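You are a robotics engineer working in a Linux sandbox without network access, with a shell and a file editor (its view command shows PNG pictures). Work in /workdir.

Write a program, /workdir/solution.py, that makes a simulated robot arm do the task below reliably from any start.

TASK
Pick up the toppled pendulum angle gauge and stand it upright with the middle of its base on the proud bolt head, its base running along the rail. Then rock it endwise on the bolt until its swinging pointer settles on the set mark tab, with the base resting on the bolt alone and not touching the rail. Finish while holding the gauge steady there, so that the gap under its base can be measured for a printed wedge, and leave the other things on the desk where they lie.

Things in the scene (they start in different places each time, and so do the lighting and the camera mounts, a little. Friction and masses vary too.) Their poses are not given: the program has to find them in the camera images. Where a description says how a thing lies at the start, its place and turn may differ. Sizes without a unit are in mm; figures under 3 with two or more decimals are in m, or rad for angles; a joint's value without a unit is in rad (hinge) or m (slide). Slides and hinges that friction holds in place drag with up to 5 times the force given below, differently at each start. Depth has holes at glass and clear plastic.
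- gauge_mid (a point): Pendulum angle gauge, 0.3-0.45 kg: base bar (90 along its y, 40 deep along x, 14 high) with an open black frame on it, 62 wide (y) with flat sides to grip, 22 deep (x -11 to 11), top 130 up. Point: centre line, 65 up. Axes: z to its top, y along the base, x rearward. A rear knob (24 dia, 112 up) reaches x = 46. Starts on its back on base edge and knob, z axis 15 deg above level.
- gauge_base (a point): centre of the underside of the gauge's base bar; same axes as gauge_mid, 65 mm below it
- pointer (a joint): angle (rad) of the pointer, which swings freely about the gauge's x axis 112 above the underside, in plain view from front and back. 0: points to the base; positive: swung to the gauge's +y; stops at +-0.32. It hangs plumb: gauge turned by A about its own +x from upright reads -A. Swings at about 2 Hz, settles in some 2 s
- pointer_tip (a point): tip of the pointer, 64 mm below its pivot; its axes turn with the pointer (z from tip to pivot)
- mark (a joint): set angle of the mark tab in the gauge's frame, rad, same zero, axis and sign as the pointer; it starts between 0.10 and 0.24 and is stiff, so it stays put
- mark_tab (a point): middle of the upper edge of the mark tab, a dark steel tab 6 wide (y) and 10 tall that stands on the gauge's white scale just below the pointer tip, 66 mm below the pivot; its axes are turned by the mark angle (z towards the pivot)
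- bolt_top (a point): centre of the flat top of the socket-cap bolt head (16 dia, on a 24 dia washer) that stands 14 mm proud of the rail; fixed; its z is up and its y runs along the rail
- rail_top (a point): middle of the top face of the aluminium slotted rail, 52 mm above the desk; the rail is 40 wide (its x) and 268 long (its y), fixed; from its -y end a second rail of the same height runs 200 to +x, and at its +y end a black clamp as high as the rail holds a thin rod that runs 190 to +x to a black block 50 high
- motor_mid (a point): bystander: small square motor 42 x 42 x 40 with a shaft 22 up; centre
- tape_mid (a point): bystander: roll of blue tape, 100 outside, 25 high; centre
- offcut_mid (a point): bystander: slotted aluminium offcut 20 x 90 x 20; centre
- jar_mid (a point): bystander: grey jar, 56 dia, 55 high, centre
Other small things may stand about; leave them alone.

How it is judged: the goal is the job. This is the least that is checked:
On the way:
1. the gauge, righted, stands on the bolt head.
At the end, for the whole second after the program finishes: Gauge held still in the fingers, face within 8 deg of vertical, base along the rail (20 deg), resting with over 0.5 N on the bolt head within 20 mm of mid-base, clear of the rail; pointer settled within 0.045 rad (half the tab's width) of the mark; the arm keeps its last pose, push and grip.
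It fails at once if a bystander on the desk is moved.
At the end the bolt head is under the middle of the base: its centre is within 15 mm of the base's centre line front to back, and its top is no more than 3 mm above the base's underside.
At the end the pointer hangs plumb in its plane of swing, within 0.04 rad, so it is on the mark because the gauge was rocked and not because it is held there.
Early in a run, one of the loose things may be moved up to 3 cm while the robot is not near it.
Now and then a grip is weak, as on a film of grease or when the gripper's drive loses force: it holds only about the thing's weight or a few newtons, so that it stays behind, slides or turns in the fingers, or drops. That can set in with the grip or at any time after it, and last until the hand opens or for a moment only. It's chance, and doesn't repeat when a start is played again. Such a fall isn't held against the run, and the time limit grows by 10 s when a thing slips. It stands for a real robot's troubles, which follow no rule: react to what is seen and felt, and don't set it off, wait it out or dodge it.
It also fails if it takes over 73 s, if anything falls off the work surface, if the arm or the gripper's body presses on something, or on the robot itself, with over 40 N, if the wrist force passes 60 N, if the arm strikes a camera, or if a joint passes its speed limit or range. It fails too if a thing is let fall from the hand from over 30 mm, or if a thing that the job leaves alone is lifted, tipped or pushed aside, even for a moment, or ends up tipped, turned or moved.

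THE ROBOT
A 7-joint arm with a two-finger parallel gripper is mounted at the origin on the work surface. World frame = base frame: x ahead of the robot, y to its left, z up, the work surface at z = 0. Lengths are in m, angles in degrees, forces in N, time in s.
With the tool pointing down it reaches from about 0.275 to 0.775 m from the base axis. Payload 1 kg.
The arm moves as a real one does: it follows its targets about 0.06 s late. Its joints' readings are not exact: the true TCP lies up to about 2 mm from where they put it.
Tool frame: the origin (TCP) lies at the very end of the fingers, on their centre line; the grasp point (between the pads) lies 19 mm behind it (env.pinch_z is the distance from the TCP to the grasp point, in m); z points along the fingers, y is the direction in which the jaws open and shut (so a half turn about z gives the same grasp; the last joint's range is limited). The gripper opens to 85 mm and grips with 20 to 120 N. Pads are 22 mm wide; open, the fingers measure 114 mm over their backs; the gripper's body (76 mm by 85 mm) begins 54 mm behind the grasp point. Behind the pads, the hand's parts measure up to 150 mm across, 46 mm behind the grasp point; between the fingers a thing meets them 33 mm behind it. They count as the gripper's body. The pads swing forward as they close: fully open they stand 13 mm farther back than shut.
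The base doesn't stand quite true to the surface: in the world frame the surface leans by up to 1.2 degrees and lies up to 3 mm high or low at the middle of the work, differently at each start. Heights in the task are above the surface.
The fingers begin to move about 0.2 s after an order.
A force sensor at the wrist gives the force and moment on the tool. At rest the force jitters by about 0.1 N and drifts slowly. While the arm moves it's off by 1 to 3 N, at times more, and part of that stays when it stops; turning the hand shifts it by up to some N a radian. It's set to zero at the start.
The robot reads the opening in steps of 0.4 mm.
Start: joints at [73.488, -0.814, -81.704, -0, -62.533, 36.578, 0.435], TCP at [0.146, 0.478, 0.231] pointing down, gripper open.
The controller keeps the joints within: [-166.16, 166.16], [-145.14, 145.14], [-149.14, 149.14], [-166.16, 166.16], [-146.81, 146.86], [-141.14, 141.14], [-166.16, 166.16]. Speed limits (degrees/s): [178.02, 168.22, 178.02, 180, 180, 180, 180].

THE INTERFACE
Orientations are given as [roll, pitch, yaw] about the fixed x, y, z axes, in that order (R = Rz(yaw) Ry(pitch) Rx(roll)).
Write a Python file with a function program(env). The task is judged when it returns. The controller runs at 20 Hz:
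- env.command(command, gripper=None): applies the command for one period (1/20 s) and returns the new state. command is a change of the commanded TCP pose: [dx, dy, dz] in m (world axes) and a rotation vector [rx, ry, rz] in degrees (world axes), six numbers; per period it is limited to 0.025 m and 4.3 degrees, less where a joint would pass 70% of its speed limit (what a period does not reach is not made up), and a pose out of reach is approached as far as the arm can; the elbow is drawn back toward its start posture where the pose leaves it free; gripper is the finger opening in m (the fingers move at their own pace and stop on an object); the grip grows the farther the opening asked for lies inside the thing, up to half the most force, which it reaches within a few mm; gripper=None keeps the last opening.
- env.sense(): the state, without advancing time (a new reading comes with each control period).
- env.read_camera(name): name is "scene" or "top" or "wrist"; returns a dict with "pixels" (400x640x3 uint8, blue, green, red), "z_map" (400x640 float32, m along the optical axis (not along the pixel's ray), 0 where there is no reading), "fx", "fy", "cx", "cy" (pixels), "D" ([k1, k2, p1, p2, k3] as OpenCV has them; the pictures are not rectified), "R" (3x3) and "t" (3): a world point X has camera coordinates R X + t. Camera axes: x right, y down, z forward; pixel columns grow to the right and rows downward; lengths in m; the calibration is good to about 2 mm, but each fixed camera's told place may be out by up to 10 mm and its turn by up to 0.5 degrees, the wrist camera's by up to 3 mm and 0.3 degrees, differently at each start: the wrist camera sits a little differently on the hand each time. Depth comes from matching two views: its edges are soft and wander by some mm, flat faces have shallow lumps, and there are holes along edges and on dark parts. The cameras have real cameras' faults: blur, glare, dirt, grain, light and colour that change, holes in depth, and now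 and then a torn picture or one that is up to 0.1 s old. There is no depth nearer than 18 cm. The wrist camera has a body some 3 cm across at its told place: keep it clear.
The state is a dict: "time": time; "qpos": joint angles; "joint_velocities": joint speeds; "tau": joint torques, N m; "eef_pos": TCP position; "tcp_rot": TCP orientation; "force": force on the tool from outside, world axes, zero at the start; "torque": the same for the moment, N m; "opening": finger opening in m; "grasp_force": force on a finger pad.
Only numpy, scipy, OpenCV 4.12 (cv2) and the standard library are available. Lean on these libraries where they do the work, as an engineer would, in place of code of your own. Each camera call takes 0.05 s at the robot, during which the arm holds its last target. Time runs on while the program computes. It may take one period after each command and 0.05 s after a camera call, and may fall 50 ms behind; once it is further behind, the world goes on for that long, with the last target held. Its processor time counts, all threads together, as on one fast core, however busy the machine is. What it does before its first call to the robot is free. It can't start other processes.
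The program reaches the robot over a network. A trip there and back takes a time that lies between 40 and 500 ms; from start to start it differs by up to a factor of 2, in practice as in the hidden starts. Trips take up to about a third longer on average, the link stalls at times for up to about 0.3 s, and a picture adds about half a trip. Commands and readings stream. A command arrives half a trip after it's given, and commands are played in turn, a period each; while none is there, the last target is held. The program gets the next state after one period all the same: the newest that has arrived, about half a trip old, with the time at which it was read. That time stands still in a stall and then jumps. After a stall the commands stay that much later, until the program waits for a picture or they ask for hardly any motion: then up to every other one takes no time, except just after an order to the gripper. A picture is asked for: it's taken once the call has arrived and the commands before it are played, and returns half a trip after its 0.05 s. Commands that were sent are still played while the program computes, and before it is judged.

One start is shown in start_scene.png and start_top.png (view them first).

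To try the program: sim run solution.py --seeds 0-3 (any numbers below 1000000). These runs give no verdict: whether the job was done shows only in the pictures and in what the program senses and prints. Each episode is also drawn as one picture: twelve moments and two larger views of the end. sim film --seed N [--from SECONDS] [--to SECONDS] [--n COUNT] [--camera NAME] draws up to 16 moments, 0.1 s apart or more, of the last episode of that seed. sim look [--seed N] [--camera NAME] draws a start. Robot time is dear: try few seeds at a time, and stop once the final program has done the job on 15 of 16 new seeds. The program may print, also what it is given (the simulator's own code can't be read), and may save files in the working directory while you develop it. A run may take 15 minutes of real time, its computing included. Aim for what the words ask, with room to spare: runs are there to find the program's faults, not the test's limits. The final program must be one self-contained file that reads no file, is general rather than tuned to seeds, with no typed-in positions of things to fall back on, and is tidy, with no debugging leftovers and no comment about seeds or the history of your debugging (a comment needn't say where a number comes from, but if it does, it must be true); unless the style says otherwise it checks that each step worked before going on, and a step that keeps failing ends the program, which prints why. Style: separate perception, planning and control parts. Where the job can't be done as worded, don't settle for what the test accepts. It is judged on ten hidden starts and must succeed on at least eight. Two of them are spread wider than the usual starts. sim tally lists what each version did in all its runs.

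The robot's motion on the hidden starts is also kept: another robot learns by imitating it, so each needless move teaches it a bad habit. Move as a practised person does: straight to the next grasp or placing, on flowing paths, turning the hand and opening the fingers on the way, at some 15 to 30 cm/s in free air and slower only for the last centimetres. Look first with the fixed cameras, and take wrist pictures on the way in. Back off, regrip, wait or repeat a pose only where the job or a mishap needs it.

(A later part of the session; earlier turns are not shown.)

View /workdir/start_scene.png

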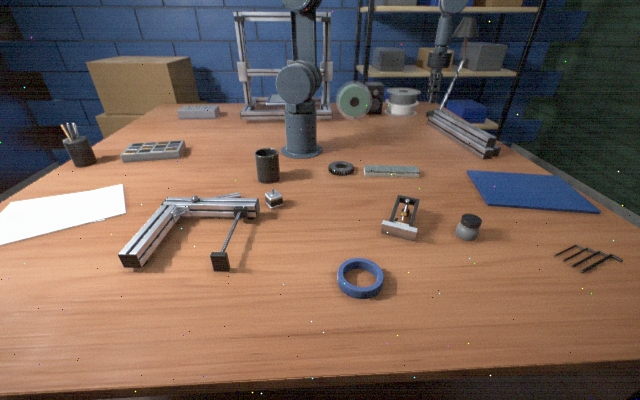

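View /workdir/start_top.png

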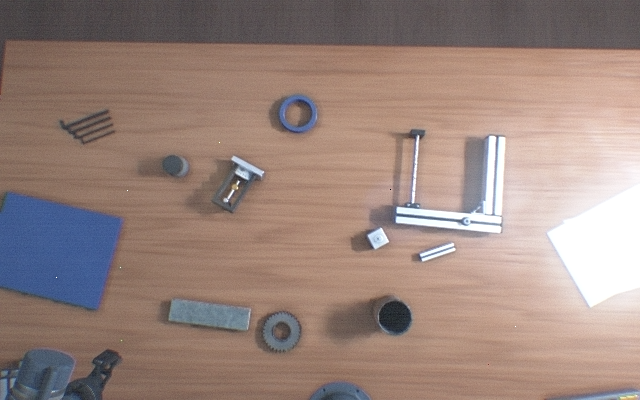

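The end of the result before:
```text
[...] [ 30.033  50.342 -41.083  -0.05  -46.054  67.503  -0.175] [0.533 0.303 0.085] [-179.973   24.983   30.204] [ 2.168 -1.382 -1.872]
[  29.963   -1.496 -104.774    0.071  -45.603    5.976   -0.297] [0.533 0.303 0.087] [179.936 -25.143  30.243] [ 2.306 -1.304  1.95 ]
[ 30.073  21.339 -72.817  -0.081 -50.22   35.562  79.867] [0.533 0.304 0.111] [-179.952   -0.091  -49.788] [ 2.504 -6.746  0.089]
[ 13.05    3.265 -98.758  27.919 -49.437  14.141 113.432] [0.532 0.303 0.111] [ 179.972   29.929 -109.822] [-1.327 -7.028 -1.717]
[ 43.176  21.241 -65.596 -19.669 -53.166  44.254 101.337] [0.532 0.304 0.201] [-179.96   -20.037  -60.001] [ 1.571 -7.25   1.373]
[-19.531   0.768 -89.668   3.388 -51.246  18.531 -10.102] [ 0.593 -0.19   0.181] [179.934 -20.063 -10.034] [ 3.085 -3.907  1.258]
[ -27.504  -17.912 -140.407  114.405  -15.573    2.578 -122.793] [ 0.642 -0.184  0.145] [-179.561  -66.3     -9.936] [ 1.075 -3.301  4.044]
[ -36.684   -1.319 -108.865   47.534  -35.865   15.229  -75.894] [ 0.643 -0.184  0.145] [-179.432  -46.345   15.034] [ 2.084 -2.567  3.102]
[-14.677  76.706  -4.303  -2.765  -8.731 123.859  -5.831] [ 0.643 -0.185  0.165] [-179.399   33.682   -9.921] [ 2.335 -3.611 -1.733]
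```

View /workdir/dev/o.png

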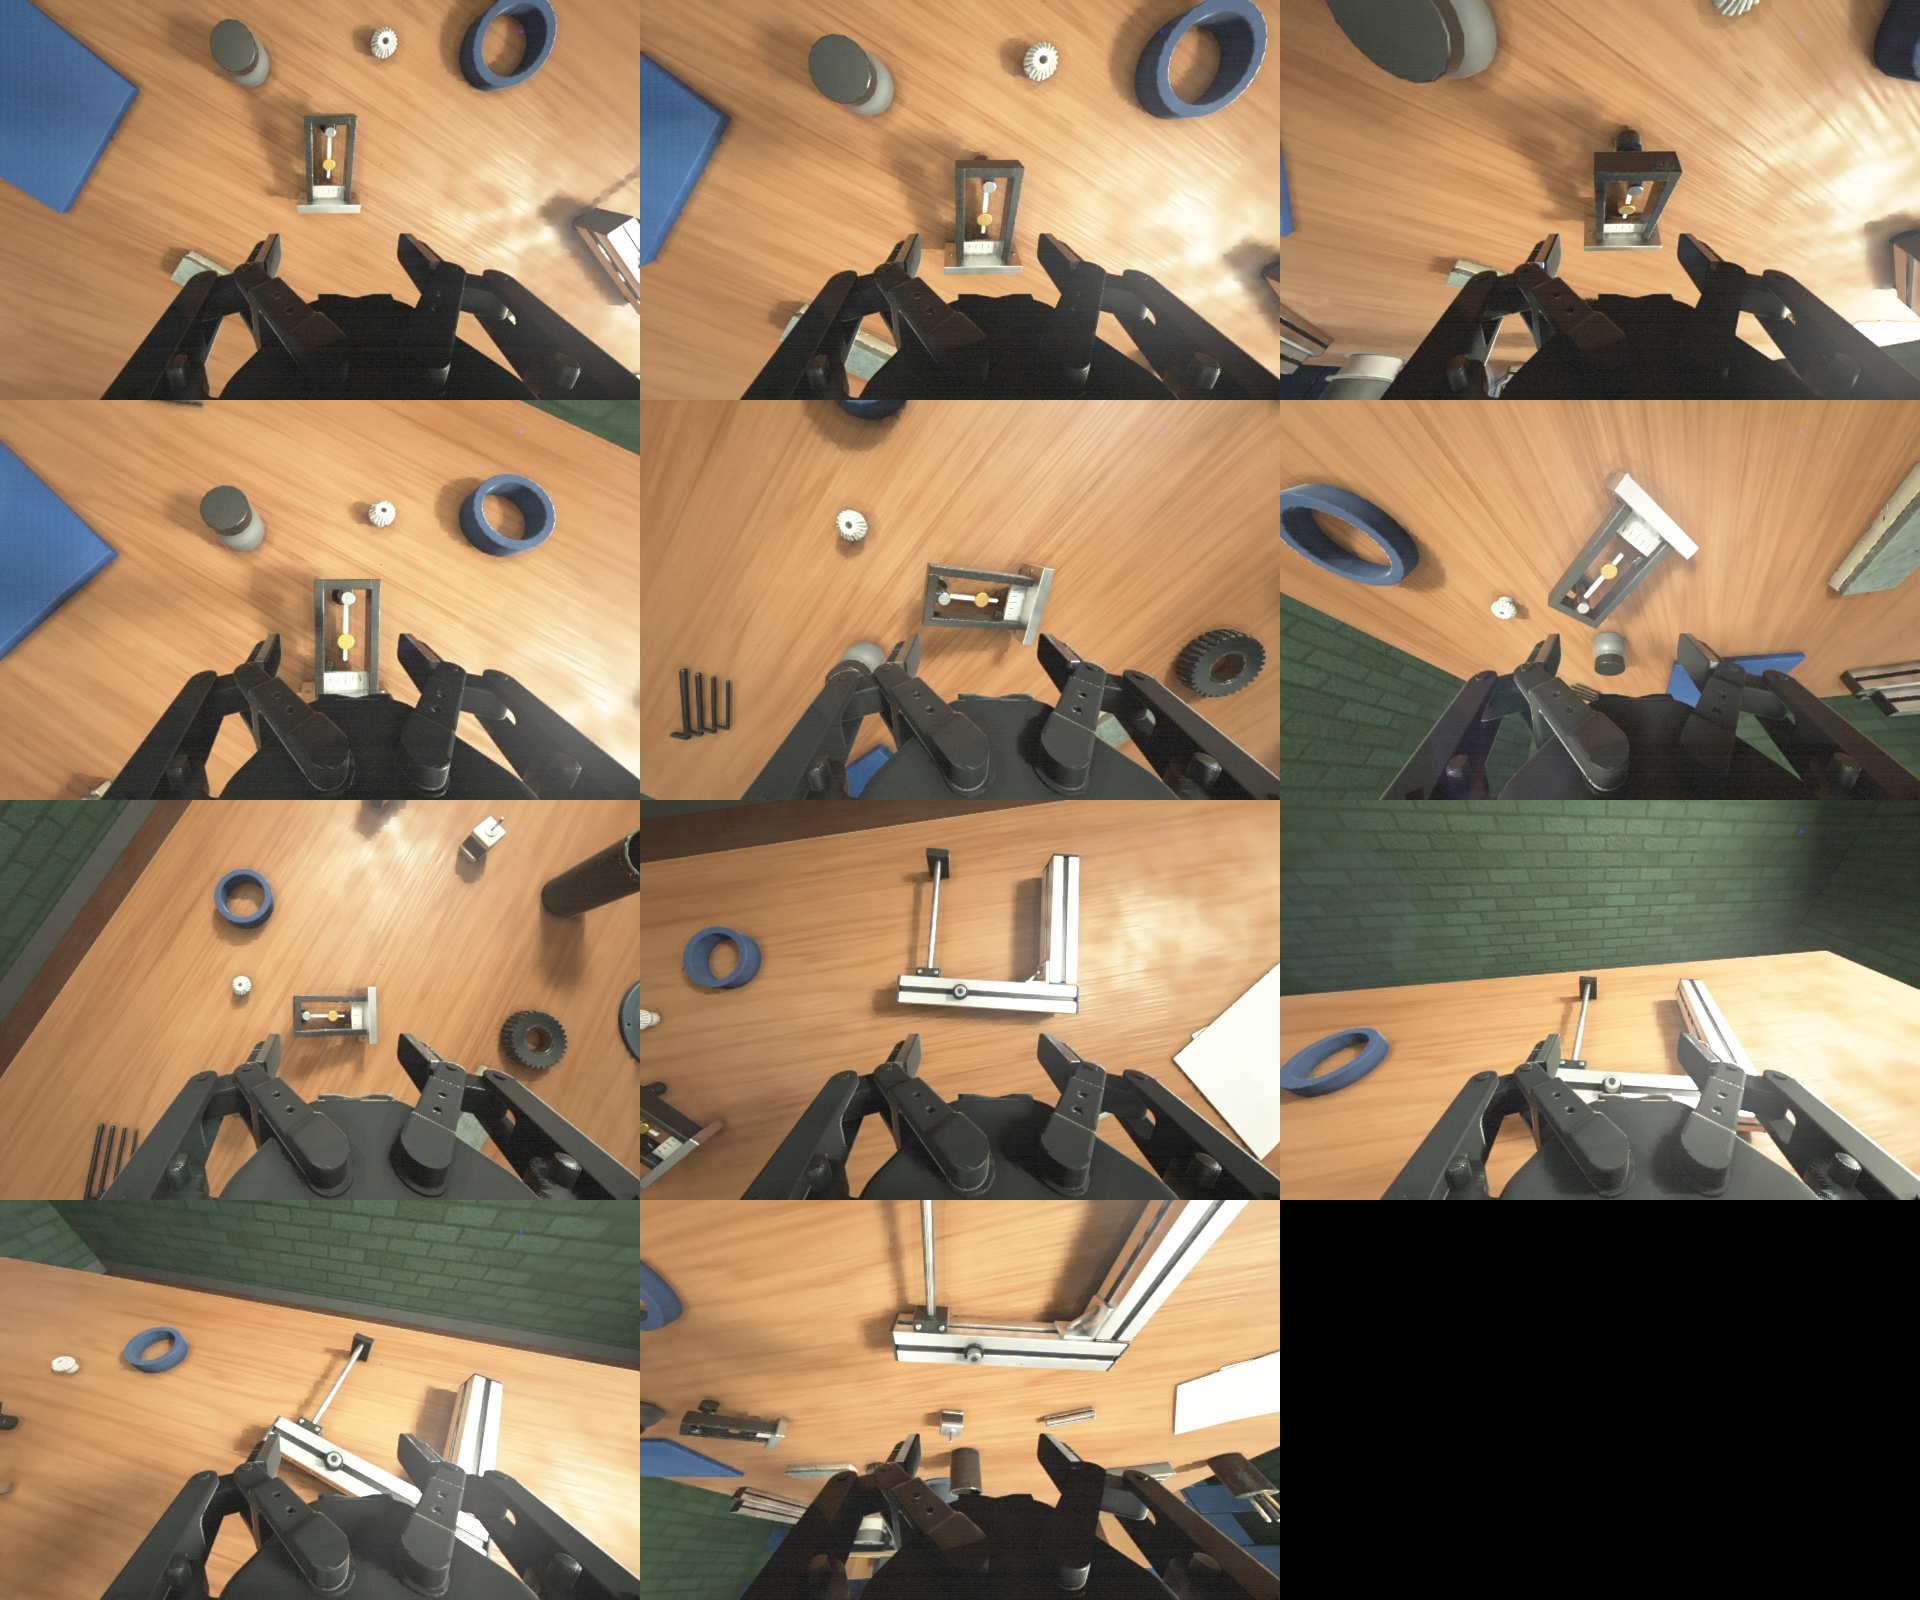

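```bash
cd /workdir; cat > dev/kin.py <<'E'
import pickle,cv2,numpy as np
from scipy.spatial.transform import Rotation as Ro
from scipy.optimize import least_squares
np.set_printoptions(precision=4,suppress=True,linewidth=200)
log,pics,c=pickle.load(open('data/ex.pkl','rb'))
Q=np.radians([l[0]['qpos'] for l in log]);P=np.array([l[0]['eef_pos'] for l in log]);R=Ro.from_euler('xyz',[l[0]['tcp_rot'] for l in log],degrees=True)
import itertools
def chain(sg):
    ax='zyyzyyz';Rs=[];r=Ro.identity(len(Q))
    for i in range(7):
        r=r*Ro.from_euler(ax[i],sg[i]*Q[:,i]);Rs.append(r)
    return Rs
best=[]
for sg in itertools.product((1,-1),repeat=7):
    d=chain(sg)[-1].inv()*R; m=d.mean(); best.append(((d*m.inv()).magnitude().mean(),sg,m.as_euler('xyz',degrees=True)))
best.sort(key=lambda b:b[0]);print(best[:3])
Rs=chain(best[0][1])
cols=[np.tile([0,0,1.],(len(Q),1))]+[Rs[i].apply(v) for i,v in [(0,[1,0,0]),(0,[0,1,0]),(1,[0,0,1]),(1,[1,0,0]),(2,[0,0,1]),(2,[1,0,0]),(3,[1,0,0]),(3,[0,1,0]),(4,[0,0,1]),(4,[1,0,0]),(5,[0,0,1]),(5,[1,0,0])]]
A=np.stack([c.ravel() for c in cols],1);x=np.linalg.lstsq(A,P.ravel(),rcond=None)[0];print(x,np.std(A@x-P.ravel()))
for c,s in pics[:4]:
    Rt=Ro.from_euler('xyz',s['tcp_rot'],degrees=True).as_matrix();print(Rt.T@(-c['R'].T@c['t']-s['eef_pos']),c['R']@Rt)
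ims=[cv2.resize(pics[i][0]['pixels'][y:y+160,x:x+140],None,fx=4.5,fy=4.5,interpolation=cv2.INTER_CUBIC) for i,x,y in[(1,275,140),(3,280,160),(4,275,120),(5,270,65),(2,280,110),(0,260,85)]]
cv2.imwrite('dev/o.png',np.vstack([np.hstack(ims[:3]),np.hstack(ims[3:])]))
for l in log[:60:3]: print(l[0]['time'],l[0]['eef_pos'],l[1],l[0]['force'],l[0]['torque'])
E
python3 dev/kin.py
```

View /workdir/dev/o.png

View /workdir/pics/film_9_0.png

```text
[(np.float64(4.8383700432599925e-16), (1, 1, -1, 1, -1, 1, 1), array([  0.,   0., 180.])), (np.float64(0.29749892035614656), (1, -1, 1, -1, -1, 1, -1), array([179.8582,   6.9106,  -3.7938])), (np.float64(0.5355803066596607), (1, -1, -1, 1, -1, 1, 1), array([ -7.6098,  -7.9921, 179.0045]))]
[ 0.289   0.      0.0078  0.292  -0.      0.4312  0.      0.     -0.0116  0.1314  0.      0.3124 -0.    ] 4.235475965415092e-16
[ 0.0714 -0.0141 -0.1435] [[ 0.0003  1.     -0.0009]
 [-0.9608  0.     -0.2774]
 [-0.2774  0.001   0.9608]]
[ 0.0714 -0.0141 -0.1436] [[ 0.0002  1.     -0.0009]
 [-0.9608 -0.     -0.2773]
 [-0.2773  0.0009  0.9608]]
[ 0.0719 -0.0141 -0.1439] [[ 0.0003  1.     -0.0008]
 [-0.9612  0.0001 -0.276 ]
 [-0.276   0.0008  0.9612]]
[ 0.0705 -0.014  -0.1434] [[ 0.0012  1.     -0.0018]
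 [-0.9605  0.0007 -0.2783]
 [-0.2783  0.0021  0.9605]]
0.2333 [0.1456 0.478  0.2307] [0.1463 0.4776 0.2306] [-0.0309 -0.0113 -0.0555] [ 0.0019 -0.0012 -0.0033]
0.3917 [0.1456 0.478  0.2307] [0.1554 0.4725 0.229 ] [ 0.0576  0.0702 -0.0084] [ 0.0002  0.002  -0.0067]
0.55 [0.1499 0.4769 0.2309] [0.1738 0.4622 0.2258] [-0.7931  0.34   -0.6941] [0.0187 0.0473 0.0029]
0.6833 [0.1641 0.4705 0.2297] [0.1998 0.4475 0.2212] [-1.4601  0.6196  0.5231] [ 0.0302  0.0232 -0.0024]
0.85 [0.1901 0.4543 0.2243] [0.2317 0.4296 0.2156] [ 0.1515 -0.8872  0.2092] [-0.0007  0.0051 -0.0038]
0.9833 [0.2167 0.4395 0.2199] [0.2677 0.4094 0.2093] [-0.4994 -0.57   -0.822 ] [ 0.003  -0.0102  0.0003]
1.1333 [0.2506 0.4192 0.2141] [0.306  0.3878 0.2026] [ 1.2835  0.664  -0.2664] [ 0.0086 -0.012  -0.0047]
1.275 [0.2856 0.3987 0.2109] [0.3449 0.366  0.1958] [ 0.3859 -0.354   0.3107] [-0.012  -0.0237 -0.0118]
1.45 [0.3285 0.3717 0.2006] [0.3827 0.3448 0.1892] [ 3.2514 -2.8513 -0.7153] [-0.1154 -0.1886 -0.0072]
1.575 [0.3543 0.3571 0.1951] [0.4175 0.3252 0.1831] [ 0.7419 -0.021  -0.0962] [-0.0063 -0.0248 -0.0104]
1.7417 [0.397  0.3348 0.1883] [0.4476 0.3082 0.1778] [ 2.2458 -0.537   0.3059] [-0.0341 -0.0776 -0.0102]
1.875 [0.4266 0.3179 0.183 ] [0.4713 0.2949 0.1737] [ 2.4685 -1.2975  0.1275] [-0.0428 -0.0902 -0.0159]
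2.025 [0.455  0.3019 0.178 ] [0.4868 0.2862 0.171 ] [ 3.0154 -1.108  -0.4181] [-0.057 -0.088 -0.016]
2.1917 [0.4787 0.2894 0.1738] [0.4924 0.2831 0.17  ] [ 2.0694 -1.5299 -0.284 ] [-0.0684 -0.1034 -0.0179]
2.325 [0.4899 0.2842 0.1713] [0.4924 0.2831 0.17  ] [ 2.9798 -1.3417  0.0811] [-0.0668 -0.1102 -0.0235]
2.4583 [0.4925 0.283  0.1704] [0.4924 0.2831 0.17  ] [ 2.4758 -1.3005 -0.3018] [-0.0399 -0.066  -0.0164]
2.9417 [0.4926 0.283  0.1704] [0.4948 0.2843 0.1657] [ 2.6231 -1.4061 -0.0886] [-0.047  -0.0766 -0.0168]
3.075 [0.4932 0.2834 0.1702] [0.501  0.2874 0.1549] [ 2.4507 -1.3374  0.2158] [-0.0562 -0.0674 -0.0202]
3.2417 [0.4973 0.2858 0.162 ] [0.5094 0.2916 0.1402] [ 2.3016 -1.8513  0.5606] [-0.0596 -0.0663 -0.0133]
3.3917 [0.5051 0.2903 0.147 ] [0.5183 0.296  0.1246] [ 2.031  -1.7529  0.4419] [-0.051  -0.0747 -0.0156]
```

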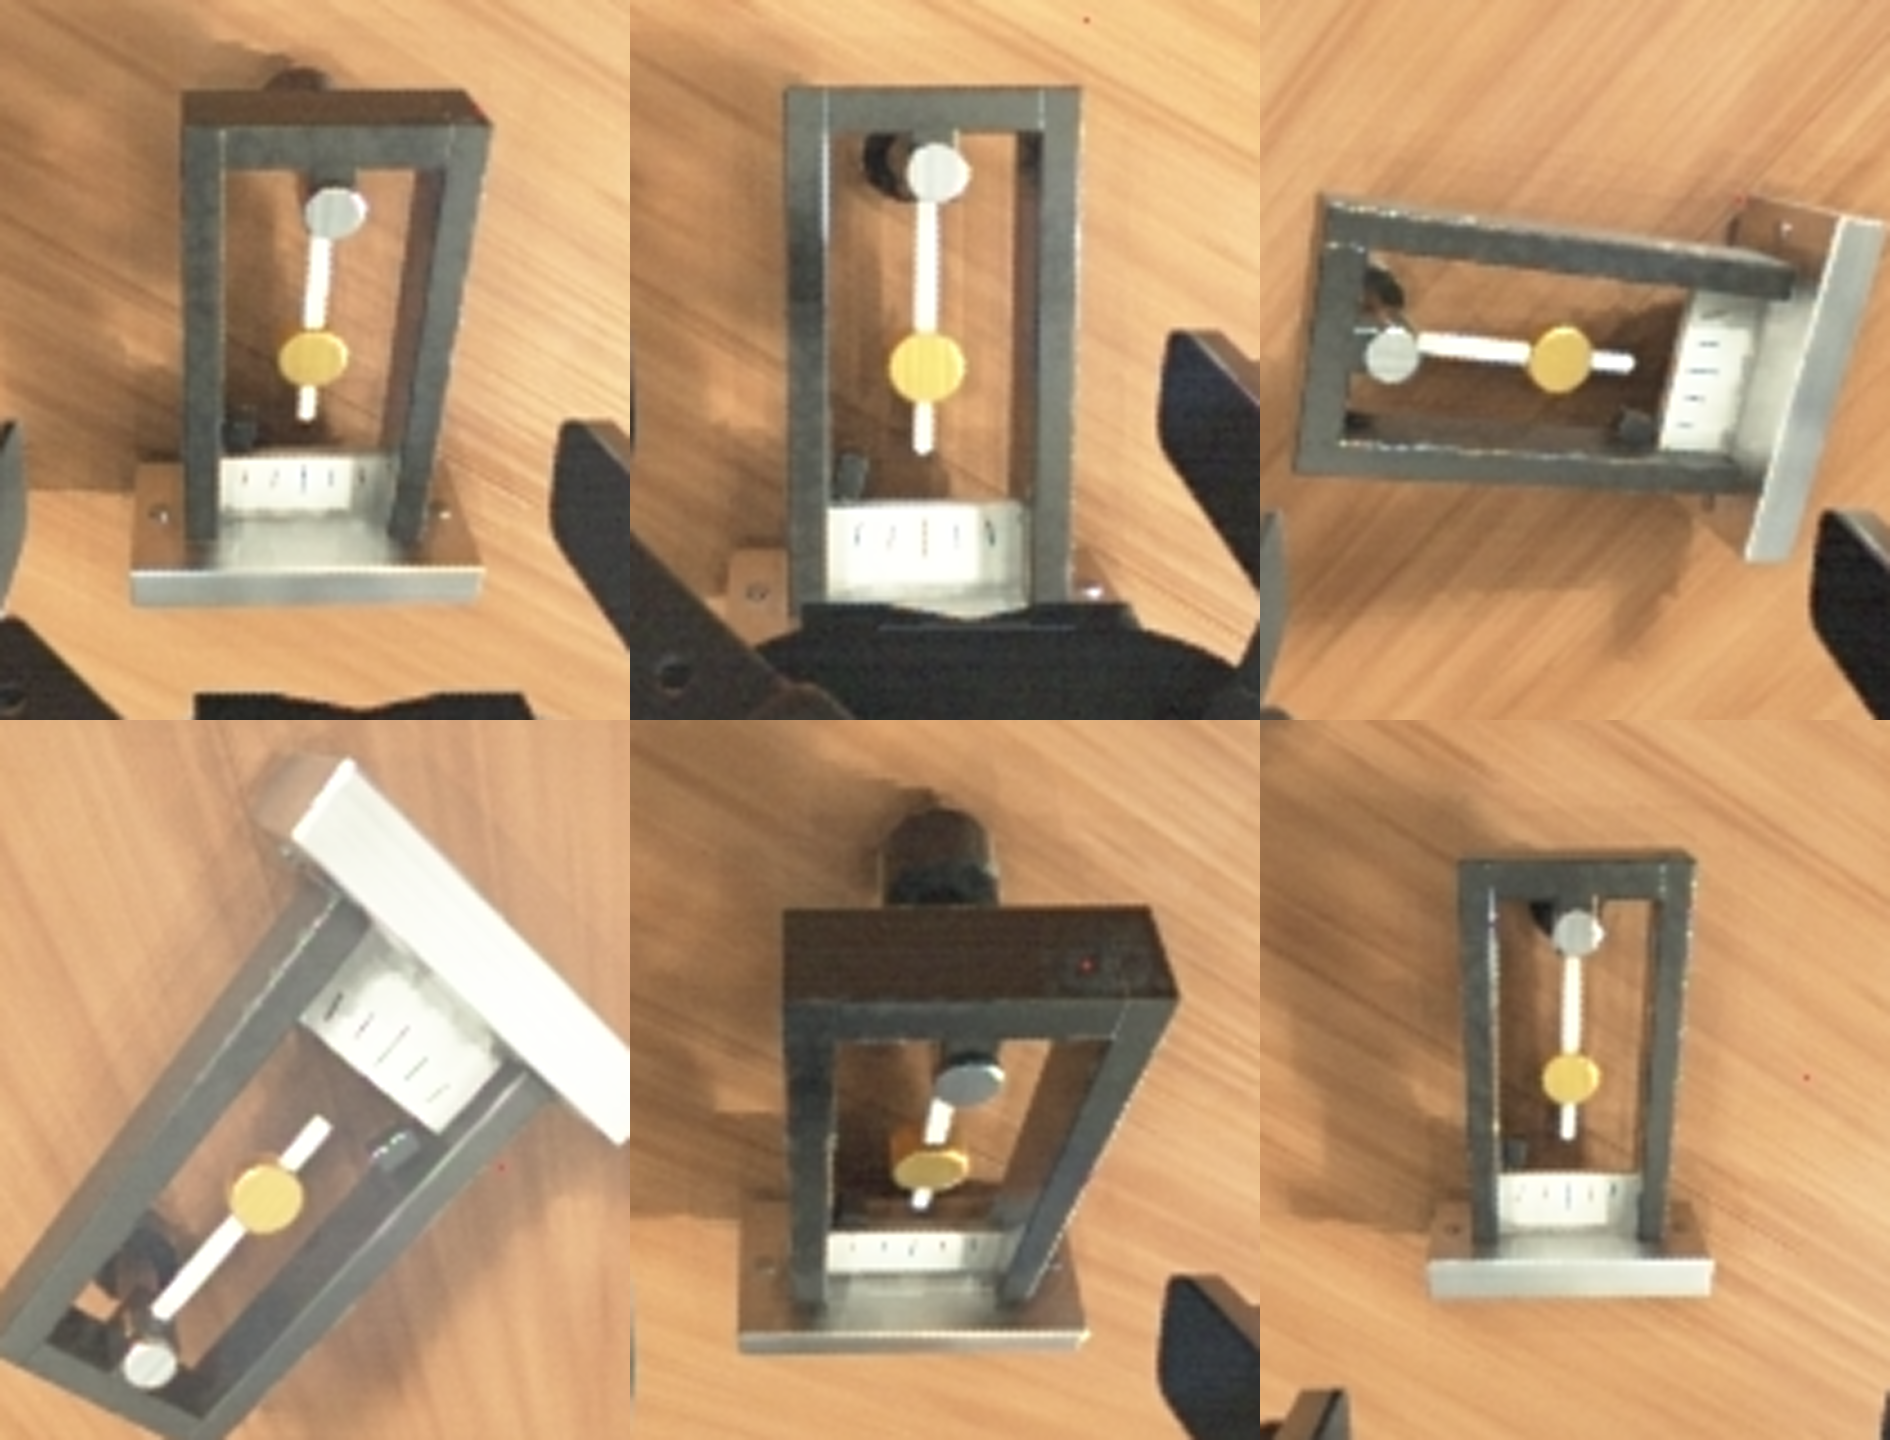

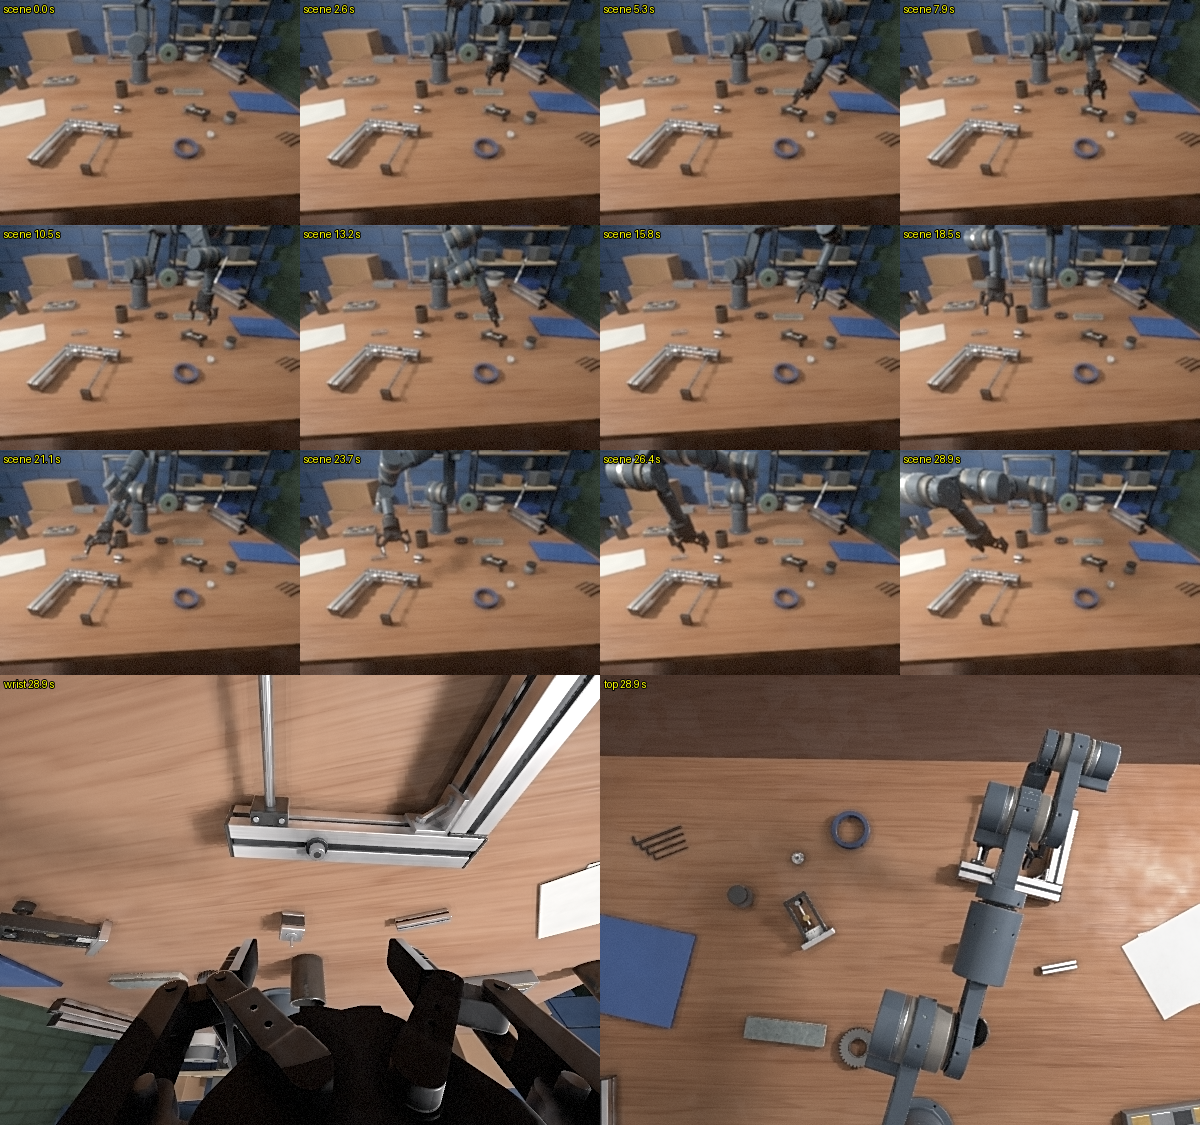

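```bash
cd /workdir; cat > dev/arm.py <<'E'
import numpy as np
from scipy.spatial.transform import Rotation as Ro
LIM=np.radians([166.16,145.14,149.14,166.16,146.81,141.14,166.16])
Q0=np.radians([73.488,-0.814,-81.704,0,-62.533,36.578,0.435])
AX=[(2,1),(1,1),(1,-1),(2,1),(1,-1),(1,1),(2,1)]
OFF=np.array([[0,.0078,.289],[0,0,.292],[0,0,.4312],[0,-.0116,0],[0,0,.1314],[0,0,.3124],[0,0,0]])
def rot(k,a):
    c,s=np.cos(a),np.sin(a)
    return np.array([[c,-s,0],[s,c,0],[0,0,1]]) if k==2 else np.array([[c,0,s],[0,1,0],[-s,0,c]])
def fk(q):
    R=np.eye(3);p=np.zeros(3);A=[];O=[]
    for (k,s),o,a in zip(AX,OFF,q):
        A.append(s*R[:,k]);O.append(p);R=R@rot(k,s*a);p=p+R@o
    A=np.array(A);O=np.array(O)
    return p,R@np.diag([-1,-1,1.]),np.vstack([np.cross(A,p-O).T,A.T]),O
E
cat > dev/n.py <<'E'
import pickle,sys;sys.path.insert(0,'dev')
from arm import *
np.set_printoptions(precision=3,suppress=True,linewidth=200)
log,pics,c=pickle.load(open('data/ex.pkl','rb'))
prev=None
for l in log[::5]:
    q=np.radians(l[0]['qpos']);p,R,J,O=fk(q);u,s,vt=np.linalg.svd(J);n=vt[-1]*np.sign(vt[-1][4])
    print('%.2f'%l[0]['time'],np.degrees(q).round(1),n,'%.3f %.3f'%(n@(q-Q0),s[-1]), 'null step %.4f'%(n@(q-prev)) if prev is not None else '',(np.linalg.norm(p-l[1])*1e3).round(1));prev=q
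E
python3 dev/n.py
```

```text
0.23 [ 73.5  -0.8 -81.7   0.  -62.5  36.6   0.4] [ 0.    -0.237 -0.343 -0.     0.693  0.588 -0.   ] 0.000 0.201  0.7
0.48 [ 73.4  -0.8 -81.7   0.  -62.5  36.6   0.4] [ 0.    -0.237 -0.343 -0.     0.693  0.588 -0.   ] 0.000 0.201 null step 0.0000 23.7
0.72 [ 70.6  -1.5 -82.6   0.  -62.8  35.9   0.3] [ 0.    -0.238 -0.341 -0.     0.693  0.59  -0.   ] -0.001 0.202 null step -0.0012 49.4
0.98 [ 64.2  -2.5 -84.6   0.  -63.   34.8  -0.1] [ 0.    -0.239 -0.336 -0.     0.691  0.594 -0.   ] 0.000 0.203 null step 0.0013 60.1
1.25 [ 55.7  -2.6 -85.7   0.  -62.9  33.9  -0.8] [ 0.    -0.239 -0.334 -0.     0.69   0.595 -0.   ] -0.002 0.204 null step -0.0015 61.7
1.50 [ 47.8  -0.7 -85.5   0.  -61.7  33.6  -1.2] [ 0.    -0.236 -0.334 -0.     0.692  0.594 -0.   ] 0.001 0.204 null step 0.0027 65.0
1.74 [ 40.6   2.8 -83.4   0.  -59.8  33.8  -1.3] [ 0.    -0.231 -0.339 -0.     0.697  0.589 -0.   ] -0.001 0.201 null step -0.0026 58.1
1.98 [ 34.9   6.8 -80.4   0.  -57.9  34.7  -0.9] [ 0.    -0.225 -0.345 -0.     0.701  0.582 -0.   ] -0.000 0.198 null step -0.0003 41.5
2.22 [ 31.3  10.3 -77.6   0.  -56.2  35.7  -0.2] [ 0.    -0.22  -0.35  -0.     0.705  0.576 -0.   ] 0.001 0.194 null step 0.0006 12.5
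2.46 [ 30.3  11.7 -76.5   0.  -55.6  36.2   0.1] [ 0.    -0.219 -0.352 -0.     0.707  0.573 -0.   ] 0.001 0.192 null step -0.0003 0.5
3.04 [ 30.3  11.7 -76.5   0.  -55.5  36.2   0.1] [ 0.    -0.219 -0.352 -0.     0.707  0.573 -0.   ] 0.003 0.192 null step 0.0011 13.2
3.28 [ 30.3  13.4 -76.1   0.  -54.5  36.    0.1] [ 0.    -0.216 -0.352 -0.     0.708  0.572 -0.   ] 0.006 0.192 null step 0.0022 27.4
3.54 [ 30.3  17.2 -75.1   0.  -52.5  35.3  -0. ] [ 0.    -0.21  -0.353  0.     0.712  0.57  -0.   ] 0.005 0.190 null step -0.0022 23.8
3.79 [ 30.1  20.6 -74.    0.  -50.7  34.8  -0.1] [ 0.    -0.205 -0.353  0.     0.715  0.567 -0.   ] 0.006 0.187 null step -0.0011 9.5
4.04 [ 30.   21.8 -73.5   0.  -50.   34.7  -0.2] [ 0.    -0.204 -0.354  0.     0.716  0.566 -0.   ] 0.007 0.186 null step -0.0006 0.3
4.58 [ 30.   21.8 -73.5   0.  -50.   34.6  -0.2] [ 0.    -0.204 -0.354  0.     0.716  0.566 -0.   ] 0.006 0.186 null step -0.0004 1.6
4.85 [ 30.   24.9 -69.5   0.  -50.   38.4  -0.2] [ 0.    -0.206 -0.364  0.     0.717  0.559 -0.   ] 0.005 0.181 null step 0.0009 8.2
5.10 [ 30.   34.4 -58.7   0.  -49.6  48.6  -0.2] [ 0.    -0.214 -0.395 -0.     0.716  0.535 -0.   ] -0.016 0.165 null step -0.0099 7.9
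5.34 [ 30.   44.5 -47.2   0.  -48.1  60.   -0.2] [ 0.    -0.229 -0.437 -0.     0.71   0.502 -0.   ] -0.061 0.145 null step -0.0103 5.2
5.58 [ 30.   50.2 -41.    0.  -46.7  66.5  -0.2] [ 0.    -0.24  -0.464 -0.     0.704  0.481 -0.   ] -0.097 0.132 null step -0.0015 2.3
6.13 [ 30.   50.3 -41.1  -0.1 -46.   67.5  -0.2] [-0.    -0.238 -0.461  0.     0.706  0.482  0.   ] -0.075 0.132 null step 0.0167 0.5
6.39 [ 30.   47.5 -44.5  -0.1 -46.2  64.3  -0.2] [-0.    -0.23  -0.445  0.     0.71   0.495  0.   ] -0.041 0.139 null step 0.0072 1.7
6.63 [ 30.   39.4 -54.2  -0.1 -47.5  54.6  -0.2] [-0.    -0.214 -0.407  0.     0.717  0.524  0.   ] 0.006 0.156 null step -0.0057 1.8
6.88 [ 30.   26.8 -69.3  -0.1 -48.3  39.8  -0.2] [-0.    -0.201 -0.362 -0.     0.719  0.558  0.   ] 0.035 0.180 null step -0.0144 1.9
7.15 [ 30.   13.3 -85.8  -0.1 -48.1  24.2  -0.2] [-0.    -0.197 -0.326 -0.     0.715  0.586  0.   ] 0.029 0.200 null step -0.0163 1.5
7.39 [ 30.    3.8 -97.8  -0.1 -46.8  12.9  -0.2] [-0.    -0.199 -0.307 -0.     0.71   0.602 -0.   ] 0.017 0.208 null step -0.0049 1.9
7.64 [  30.    -1.3 -104.5   -0.1  -45.7    6.7   -0.2] [-0.    -0.203 -0.298 -0.     0.705  0.61  -0.   ] 0.009 0.208 null step -0.0010 2.7
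8.18 [  30.    -1.4 -104.7    0.1  -45.6    6.    -0.3] [ 0.    -0.203 -0.298  0.     0.705  0.61   0.   ] 0.004 0.205 null step -0.0041 0.9
8.42 [  30.    -1.2 -104.5    0.   -45.6    6.     1.1] [ 0.    -0.203 -0.298  0.     0.706  0.61   0.   ] 0.003 0.206 null step -0.0021 1.6
8.68 [  31.1    0.1 -102.5   -2.   -45.9    7.8    9.3] [-0.004 -0.201 -0.3   -0.     0.707  0.608 -0.001] 0.010 0.209 null step 0.0011 3.2
8.94 [ 32.7   3.1 -98.2  -4.5 -46.8  12.   23.6] [-0.01  -0.2   -0.306 -0.001  0.709  0.603 -0.001] 0.018 0.208 null step -0.0009 3.5
9.19 [ 33.5   7.2 -92.5  -5.6 -47.8  17.4  38.4] [-0.011 -0.199 -0.315 -0.002  0.712  0.596  0.   ] 0.024 0.205 null step -0.0018 3.9
9.40 [ 33.5  11.  -87.1  -5.5 -48.5  22.4  50.2] [-0.01  -0.199 -0.324 -0.002  0.714  0.588  0.002] 0.027 0.201 null step -0.0022 4.6
9.69 [ 32.6  15.6 -80.7  -3.9 -49.2  28.1  63.2] [-0.007 -0.2   -0.337 -0.001  0.715  0.579  0.002] 0.025 0.195 null step -0.0040 4.7
9.91 [ 31.4  18.6 -76.6  -2.1 -49.6  31.9  71.7] [-0.004 -0.202 -0.346 -0.001  0.716  0.572  0.002] 0.020 0.190 null step -0.0019 4.1
10.18 [ 30.3  20.9 -73.4  -0.5 -49.9  34.9  78.5] [-0.001 -0.203 -0.354 -0.     0.716  0.566  0.   ] 0.014 0.186 null step -0.0023 3.9
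10.71 [ 30.1  21.3 -72.8  -0.1 -50.2  35.6  79.9] [-0.    -0.205 -0.356 -0.     0.716  0.565  0.   ] 0.010 0.186 null step -0.0019 0.8
10.96 [ 30.   21.3 -72.8   0.1 -50.3  35.6  80.2] [ 0.    -0.205 -0.356  0.     0.716  0.565 -0.   ] 0.009 0.186 null step -0.0003 0.9
11.19 [ 28.8  20.8 -73.5   1.8 -50.3  34.9  82.2] [ 0.003 -0.204 -0.354  0.     0.716  0.566 -0.002] 0.004 0.187 null step -0.0014 0.6
11.45 [ 26.4  19.  -75.7   5.5 -50.3  32.9  86.7] [ 0.009 -0.203 -0.348  0.001  0.715  0.571 -0.005] -0.005 0.189 null step -0.0009 0.6
11.71 [ 23.   16.4 -79.4  10.5 -50.3  29.7  92.7] [ 0.018 -0.203 -0.338  0.003  0.714  0.578 -0.007] -0.018 0.194 null step -0.0024 0.6
11.97 [ 19.6  12.9 -84.3  15.9 -50.3  25.6  99.1] [ 0.028 -0.203 -0.326  0.005  0.712  0.587 -0.007] -0.031 0.199 null step -0.0035 0.9
12.18 [ 17.    9.7 -89.   20.2 -50.3  21.8 104.2] [ 0.037 -0.204 -0.315  0.007  0.71   0.594 -0.004] -0.040 0.202 null step -0.0030 1.9
12.46 [ 14.5   6.1 -94.5  24.7 -50.   17.5 109.5] [ 0.047 -0.207 -0.303  0.008  0.708  0.602  0.002] -0.044 0.205 null step -0.0010 2.1
12.70 [ 13.3   3.9 -97.8  27.2 -49.6  14.9 112.6] [ 0.053 -0.208 -0.296  0.008  0.707  0.606  0.007] -0.042 0.206 null step 0.0017 1.0
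12.94 [ 13.    3.3 -98.8  27.9 -49.5  14.1 113.4] [ 0.055 -0.209 -0.294  0.008  0.707  0.607  0.009] -0.041 0.207 null step 0.0007 0.7
13.50 [ 13.    3.3 -98.8  27.9 -49.4  14.1 113.5] [ 0.055 -0.209 -0.294  0.008  0.707  0.607  0.009] -0.041 0.207 null step 0.0003 3.3
13.72 [ 14.3   3.7 -96.8  25.2 -49.5  15.5 114. ] [ 0.049 -0.207 -0.299  0.007  0.708  0.604  0.005] -0.036 0.206 null step 0.0030 7.8
13.99 [ 18.3   5.9 -91.1  18.3 -50.1  19.6 114.9] [ 0.035 -0.205 -0.313  0.005  0.709  0.596 -0.001] -0.030 0.204 null step -0.0025 10.2
14.25 [ 23.5   9.1 -84.1   9.8 -50.9  25.2 114.7] [ 0.018 -0.205 -0.33   0.002  0.711  0.585 -0.004] -0.016 0.199 null step -0.0031 11.1
14.48 [ 28.9  12.5 -77.6   1.7 -51.7  30.9 112.8] [ 0.003 -0.207 -0.346  0.     0.713  0.574 -0.001] 0.001 0.192 null step -0.0032 12.0
14.72 [ 33.9  15.7 -72.4  -5.6 -52.2  36.  109.9] [-0.01  -0.211 -0.359  0.     0.713  0.564  0.005] 0.020 0.186 null step -0.0025 11.8
14.99 [ 39.   18.9 -68.  -13.3 -52.7  40.8 105.6] [-0.022 -0.216 -0.37   0.002  0.711  0.556  0.014] 0.040 0.179 null step -0.0027 7.0
15.25 [ 42.2  20.6 -66.  -18.1 -53.   43.4 102.5] [-0.029 -0.219 -0.375  0.004  0.71   0.553  0.021] 0.052 0.176 null step -0.0009 2.7
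15.50 [ 43.2  21.2 -65.6 -19.7 -53.1  44.2 101.4] [-0.031 -0.22  -0.376  0.005  0.709  0.553  0.023] 0.055 0.175 null step -0.0009 1.3
16.05 [ 43.2  21.2 -65.6 -19.7 -53.2  44.3 101.3] [-0.031 -0.221 -0.376  0.005  0.709  0.553  0.023] 0.055 0.175 null step -0.0002 9.4
16.30 [ 42.3  19.8 -67.6 -19.8 -53.6  42.7  99.1] [-0.031 -0.22  -0.37   0.004  0.709  0.557  0.022] 0.052 0.178 null step -0.0030 30.1
16.54 [ 39.6  15.2 -72.9 -20.1 -54.6  39.   93.8] [-0.032 -0.22  -0.356  0.002  0.708  0.568  0.017] 0.051 0.186 null step 0.0017 46.4
16.80 [ 36.   10.3 -78.5 -20.1 -55.5  34.6  86.3] [-0.032 -0.22  -0.343  0.001  0.705  0.579  0.012] 0.043 0.193 null step -0.0024 69.7
17.03 [ 30.    4.  -85.3 -19.8 -56.3  29.2  75.1] [-0.033 -0.223 -0.329  0.     0.701  0.591  0.005] 0.033 0.200 null step 0.0005 79.3
17.31 [ 20.3  -2.2 -91.6 -17.4 -56.6  23.3  58.2] [-0.031 -0.226 -0.318  0.001  0.697  0.6   -0.002] 0.020 0.205 null step 0.0002 73.3
17.54 [ 10.3  -5.3 -94.6 -13.6 -56.3  19.5  41.5] [-0.025 -0.228 -0.315  0.001  0.695  0.605 -0.004] 0.008 0.207 null step -0.0022 72.9
17.80 [ -0.9  -5.8 -95.3  -8.  -55.   17.2  22.6] [-0.016 -0.224 -0.315  0.001  0.697  0.604 -0.003] 0.001 0.207 null step 0.0021 59.7
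18.04 [-10.   -4.1 -94.   -2.8 -53.5  16.9   7.1] [-0.006 -0.218 -0.317  0.     0.7    0.601 -0.001] -0.008 0.207 null step 0.0020 44.9
18.27 [-16.1  -1.5 -91.7   0.9 -52.3  17.5  -3.7] [ 0.002 -0.213 -0.32  -0.     0.704  0.597  0.   ] -0.018 0.205 null step -0.0020 22.8
18.55 [-19.4   0.4 -90.    3.  -51.5  18.3  -9.8] [ 0.006 -0.209 -0.322  0.     0.707  0.594 -0.   ] -0.021 0.204 null step 0.0015 3.5
19.06 [-19.5   0.8 -89.6   3.4 -51.2  18.5 -10.1] [ 0.007 -0.208 -0.322  0.     0.708  0.593 -0.   ] -0.019 0.204 null step 0.0026 1.8
19.32 [-19.5   0.4 -90.5   3.7 -50.9  17.3 -10.4] [ 0.007 -0.207 -0.32   0.     0.708  0.595  0.   ] -0.023 0.204 null step -0.0023 4.3
19.58 [-19.9  -3.5 -96.3   5.1 -49.7  11.9 -11.5] [ 0.011 -0.208 -0.311 -0.     0.706  0.602  0.002] -0.031 0.208 null step 0.0027 7.5
19.83 [ -20.8   -7.8 -103.1    7.5  -47.8    4.8  -13.9] [ 0.018 -0.208 -0.3   -0.003  0.703  0.61   0.007] -0.051 0.189 null step -0.0009 10.4
20.08 [ -22.4  -12.7 -112.2   13.1  -44.6   -4.3  -19.7] [ 0.037 -0.21  -0.287 -0.015  0.7    0.617  0.028] -0.100 0.134 null step -0.0011 11.2
20.33 [ -25.6  -16.2 -121.5   27.5  -39.5  -12.1  -35.4] [ 0.096 -0.204 -0.258 -0.086  0.699  0.609  0.125] -0.289 0.081 null step -0.0276 10.6
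20.58 [ -28.8  -18.7 -131.3   57.1  -28.8   -9.7  -66. ] [ 0.194 -0.156 -0.155 -0.208  0.695  0.546  0.299] -0.748 0.057 null step -0.0916 9.6
20.81 [ -28.   -19.5 -137.2   85.4  -18.2   -2.1  -94. ] [ 0.246 -0.107 -0.062 -0.101  0.755  0.541  0.224] -0.643 0.049 null step 0.0628 9.5
21.07 [ -27.5  -18.4 -140.2  112.2  -15.4    2.1 -120.3] [ 0.241 -0.096  0.018  0.038  0.785  0.553  0.093] -0.220 0.052 null step 0.0546 8.6
21.64 [ -27.5  -17.9 -140.4  114.4  -15.6    2.6 -122.8] [ 0.237 -0.098  0.022  0.044  0.786  0.554  0.088] -0.196 0.054 null step -0.0019 6.8
21.89 [ -28.   -17.8 -140.   109.8  -15.9    2.7 -118.6] [ 0.243 -0.099  0.009  0.034  0.783  0.553  0.101] -0.244 0.056 null step -0.0000 6.9
22.12 [ -30.5  -16.8 -136.5   90.8  -19.2    2.9 -103.1] [ 0.244 -0.114 -0.056 -0.016  0.769  0.557  0.148] -0.395 0.070 null step -0.0135 7.1
22.38 [ -32.8  -14.9 -131.8   76.7  -22.8    4.   -92.7] [ 0.221 -0.13  -0.11  -0.028  0.758  0.571  0.143] -0.350 0.092 null step -0.0250 6.2
22.61 [ -33.8  -13.3 -128.9   68.8  -25.3    5.8  -86.8] [ 0.202 -0.141 -0.142 -0.02   0.752  0.581  0.125] -0.270 0.113 null step -0.0150 10.1
22.88 [ -35.6   -8.3 -119.9   56.7  -29.7   10.7  -79.7] [ 0.158 -0.152 -0.191  0.002  0.743  0.599  0.074] -0.100 0.162 null step -0.0443 7.5
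23.13 [ -36.2   -4.1 -113.2   50.4  -32.5   14.7  -76.9] [ 0.132 -0.157 -0.216  0.012  0.738  0.604  0.045] -0.019 0.198 null step -0.0326 7.4
23.84 [ -36.7   -1.3 -108.9   47.5  -35.9   15.2  -75.9] [ 0.116 -0.167 -0.233  0.014  0.732  0.606  0.033] -0.029 0.204 null step -0.0634 7.3
24.06 [ -36.7   -1.3 -108.8   47.4  -36.1   15.   -75.7] [ 0.116 -0.168 -0.234  0.014  0.732  0.606  0.033] -0.033 0.204 null step -0.0050 6.6
24.36 [ -36.3   -0.9 -107.6   45.6  -36.6   14.8  -73.7] [ 0.11  -0.169 -0.239  0.013  0.731  0.606  0.03 ] -0.032 0.204 null step -0.0147 5.6
24.61 [ -34.9   -0.3 -105.6   41.3  -37.5   14.8  -68.1] [ 0.099 -0.17  -0.25   0.011  0.729  0.605  0.024] -0.018 0.204 null step -0.0168 4.1
24.86 [ -31.9    1.7 -100.3   32.8  -38.7   16.7  -57.2] [ 0.077 -0.17  -0.271  0.01   0.727  0.602  0.011] 0.027 0.204 null step -0.0220 4.0
25.08 [-28.5   5.1 -93.7  24.3 -40.   20.5 -46.4] [ 0.055 -0.171 -0.29   0.008  0.727  0.596  0.   ] 0.068 0.203 null step -0.0183 4.0
25.36 [-24.4  11.7 -83.2  15.4 -41.7  28.2 -34.4] [ 0.032 -0.175 -0.316  0.005  0.727  0.583 -0.007] 0.100 0.195 null step -0.0220 4.3
25.60 [-21.3  19.5 -72.1   9.5 -43.   37.2 -26. ] [ 0.018 -0.181 -0.343  0.002  0.728  0.565 -0.009] 0.107 0.182 null step -0.0189 4.4
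25.78 [-19.4  26.4 -62.8   6.2 -43.6  45.2 -21. ] [ 0.011 -0.19  -0.369  0.     0.726  0.547 -0.008] 0.096 0.169 null step -0.0136 4.3
26.11 [-17.   40.  -45.2   2.1 -43.1  61.4 -14.3] [ 0.004 -0.217 -0.432 -0.001  0.717  0.502 -0.004] 0.026 0.138 null step -0.0372 5.4
26.34 [-15.8  50.3 -32.4   0.2 -40.5  74.4 -10.9] [ 0.    -0.247 -0.493 -0.     0.7    0.453 -0.001] -0.076 0.111 null step -0.0193 5.3
26.58 [-15.1  60.6 -20.   -1.1 -35.1  88.9  -8.5] [-0.002 -0.291 -0.572  0.003  0.664  0.384  0.004] -0.256 0.082 null step -0.0168 5.4
26.84 [-14.8  70.3  -9.1  -2.2 -25.8 105.   -6.8] [-0.004 -0.352 -0.665  0.008  0.595  0.282  0.011] -0.558 0.050 null step -0.0099 5.7
26.92 [-14.7  72.6  -6.6  -2.4 -22.4 109.7  -6.5] [-0.004 -0.372 -0.691  0.009  0.567  0.248  0.013] -0.665 0.042 null step 0.0088 5.7
```

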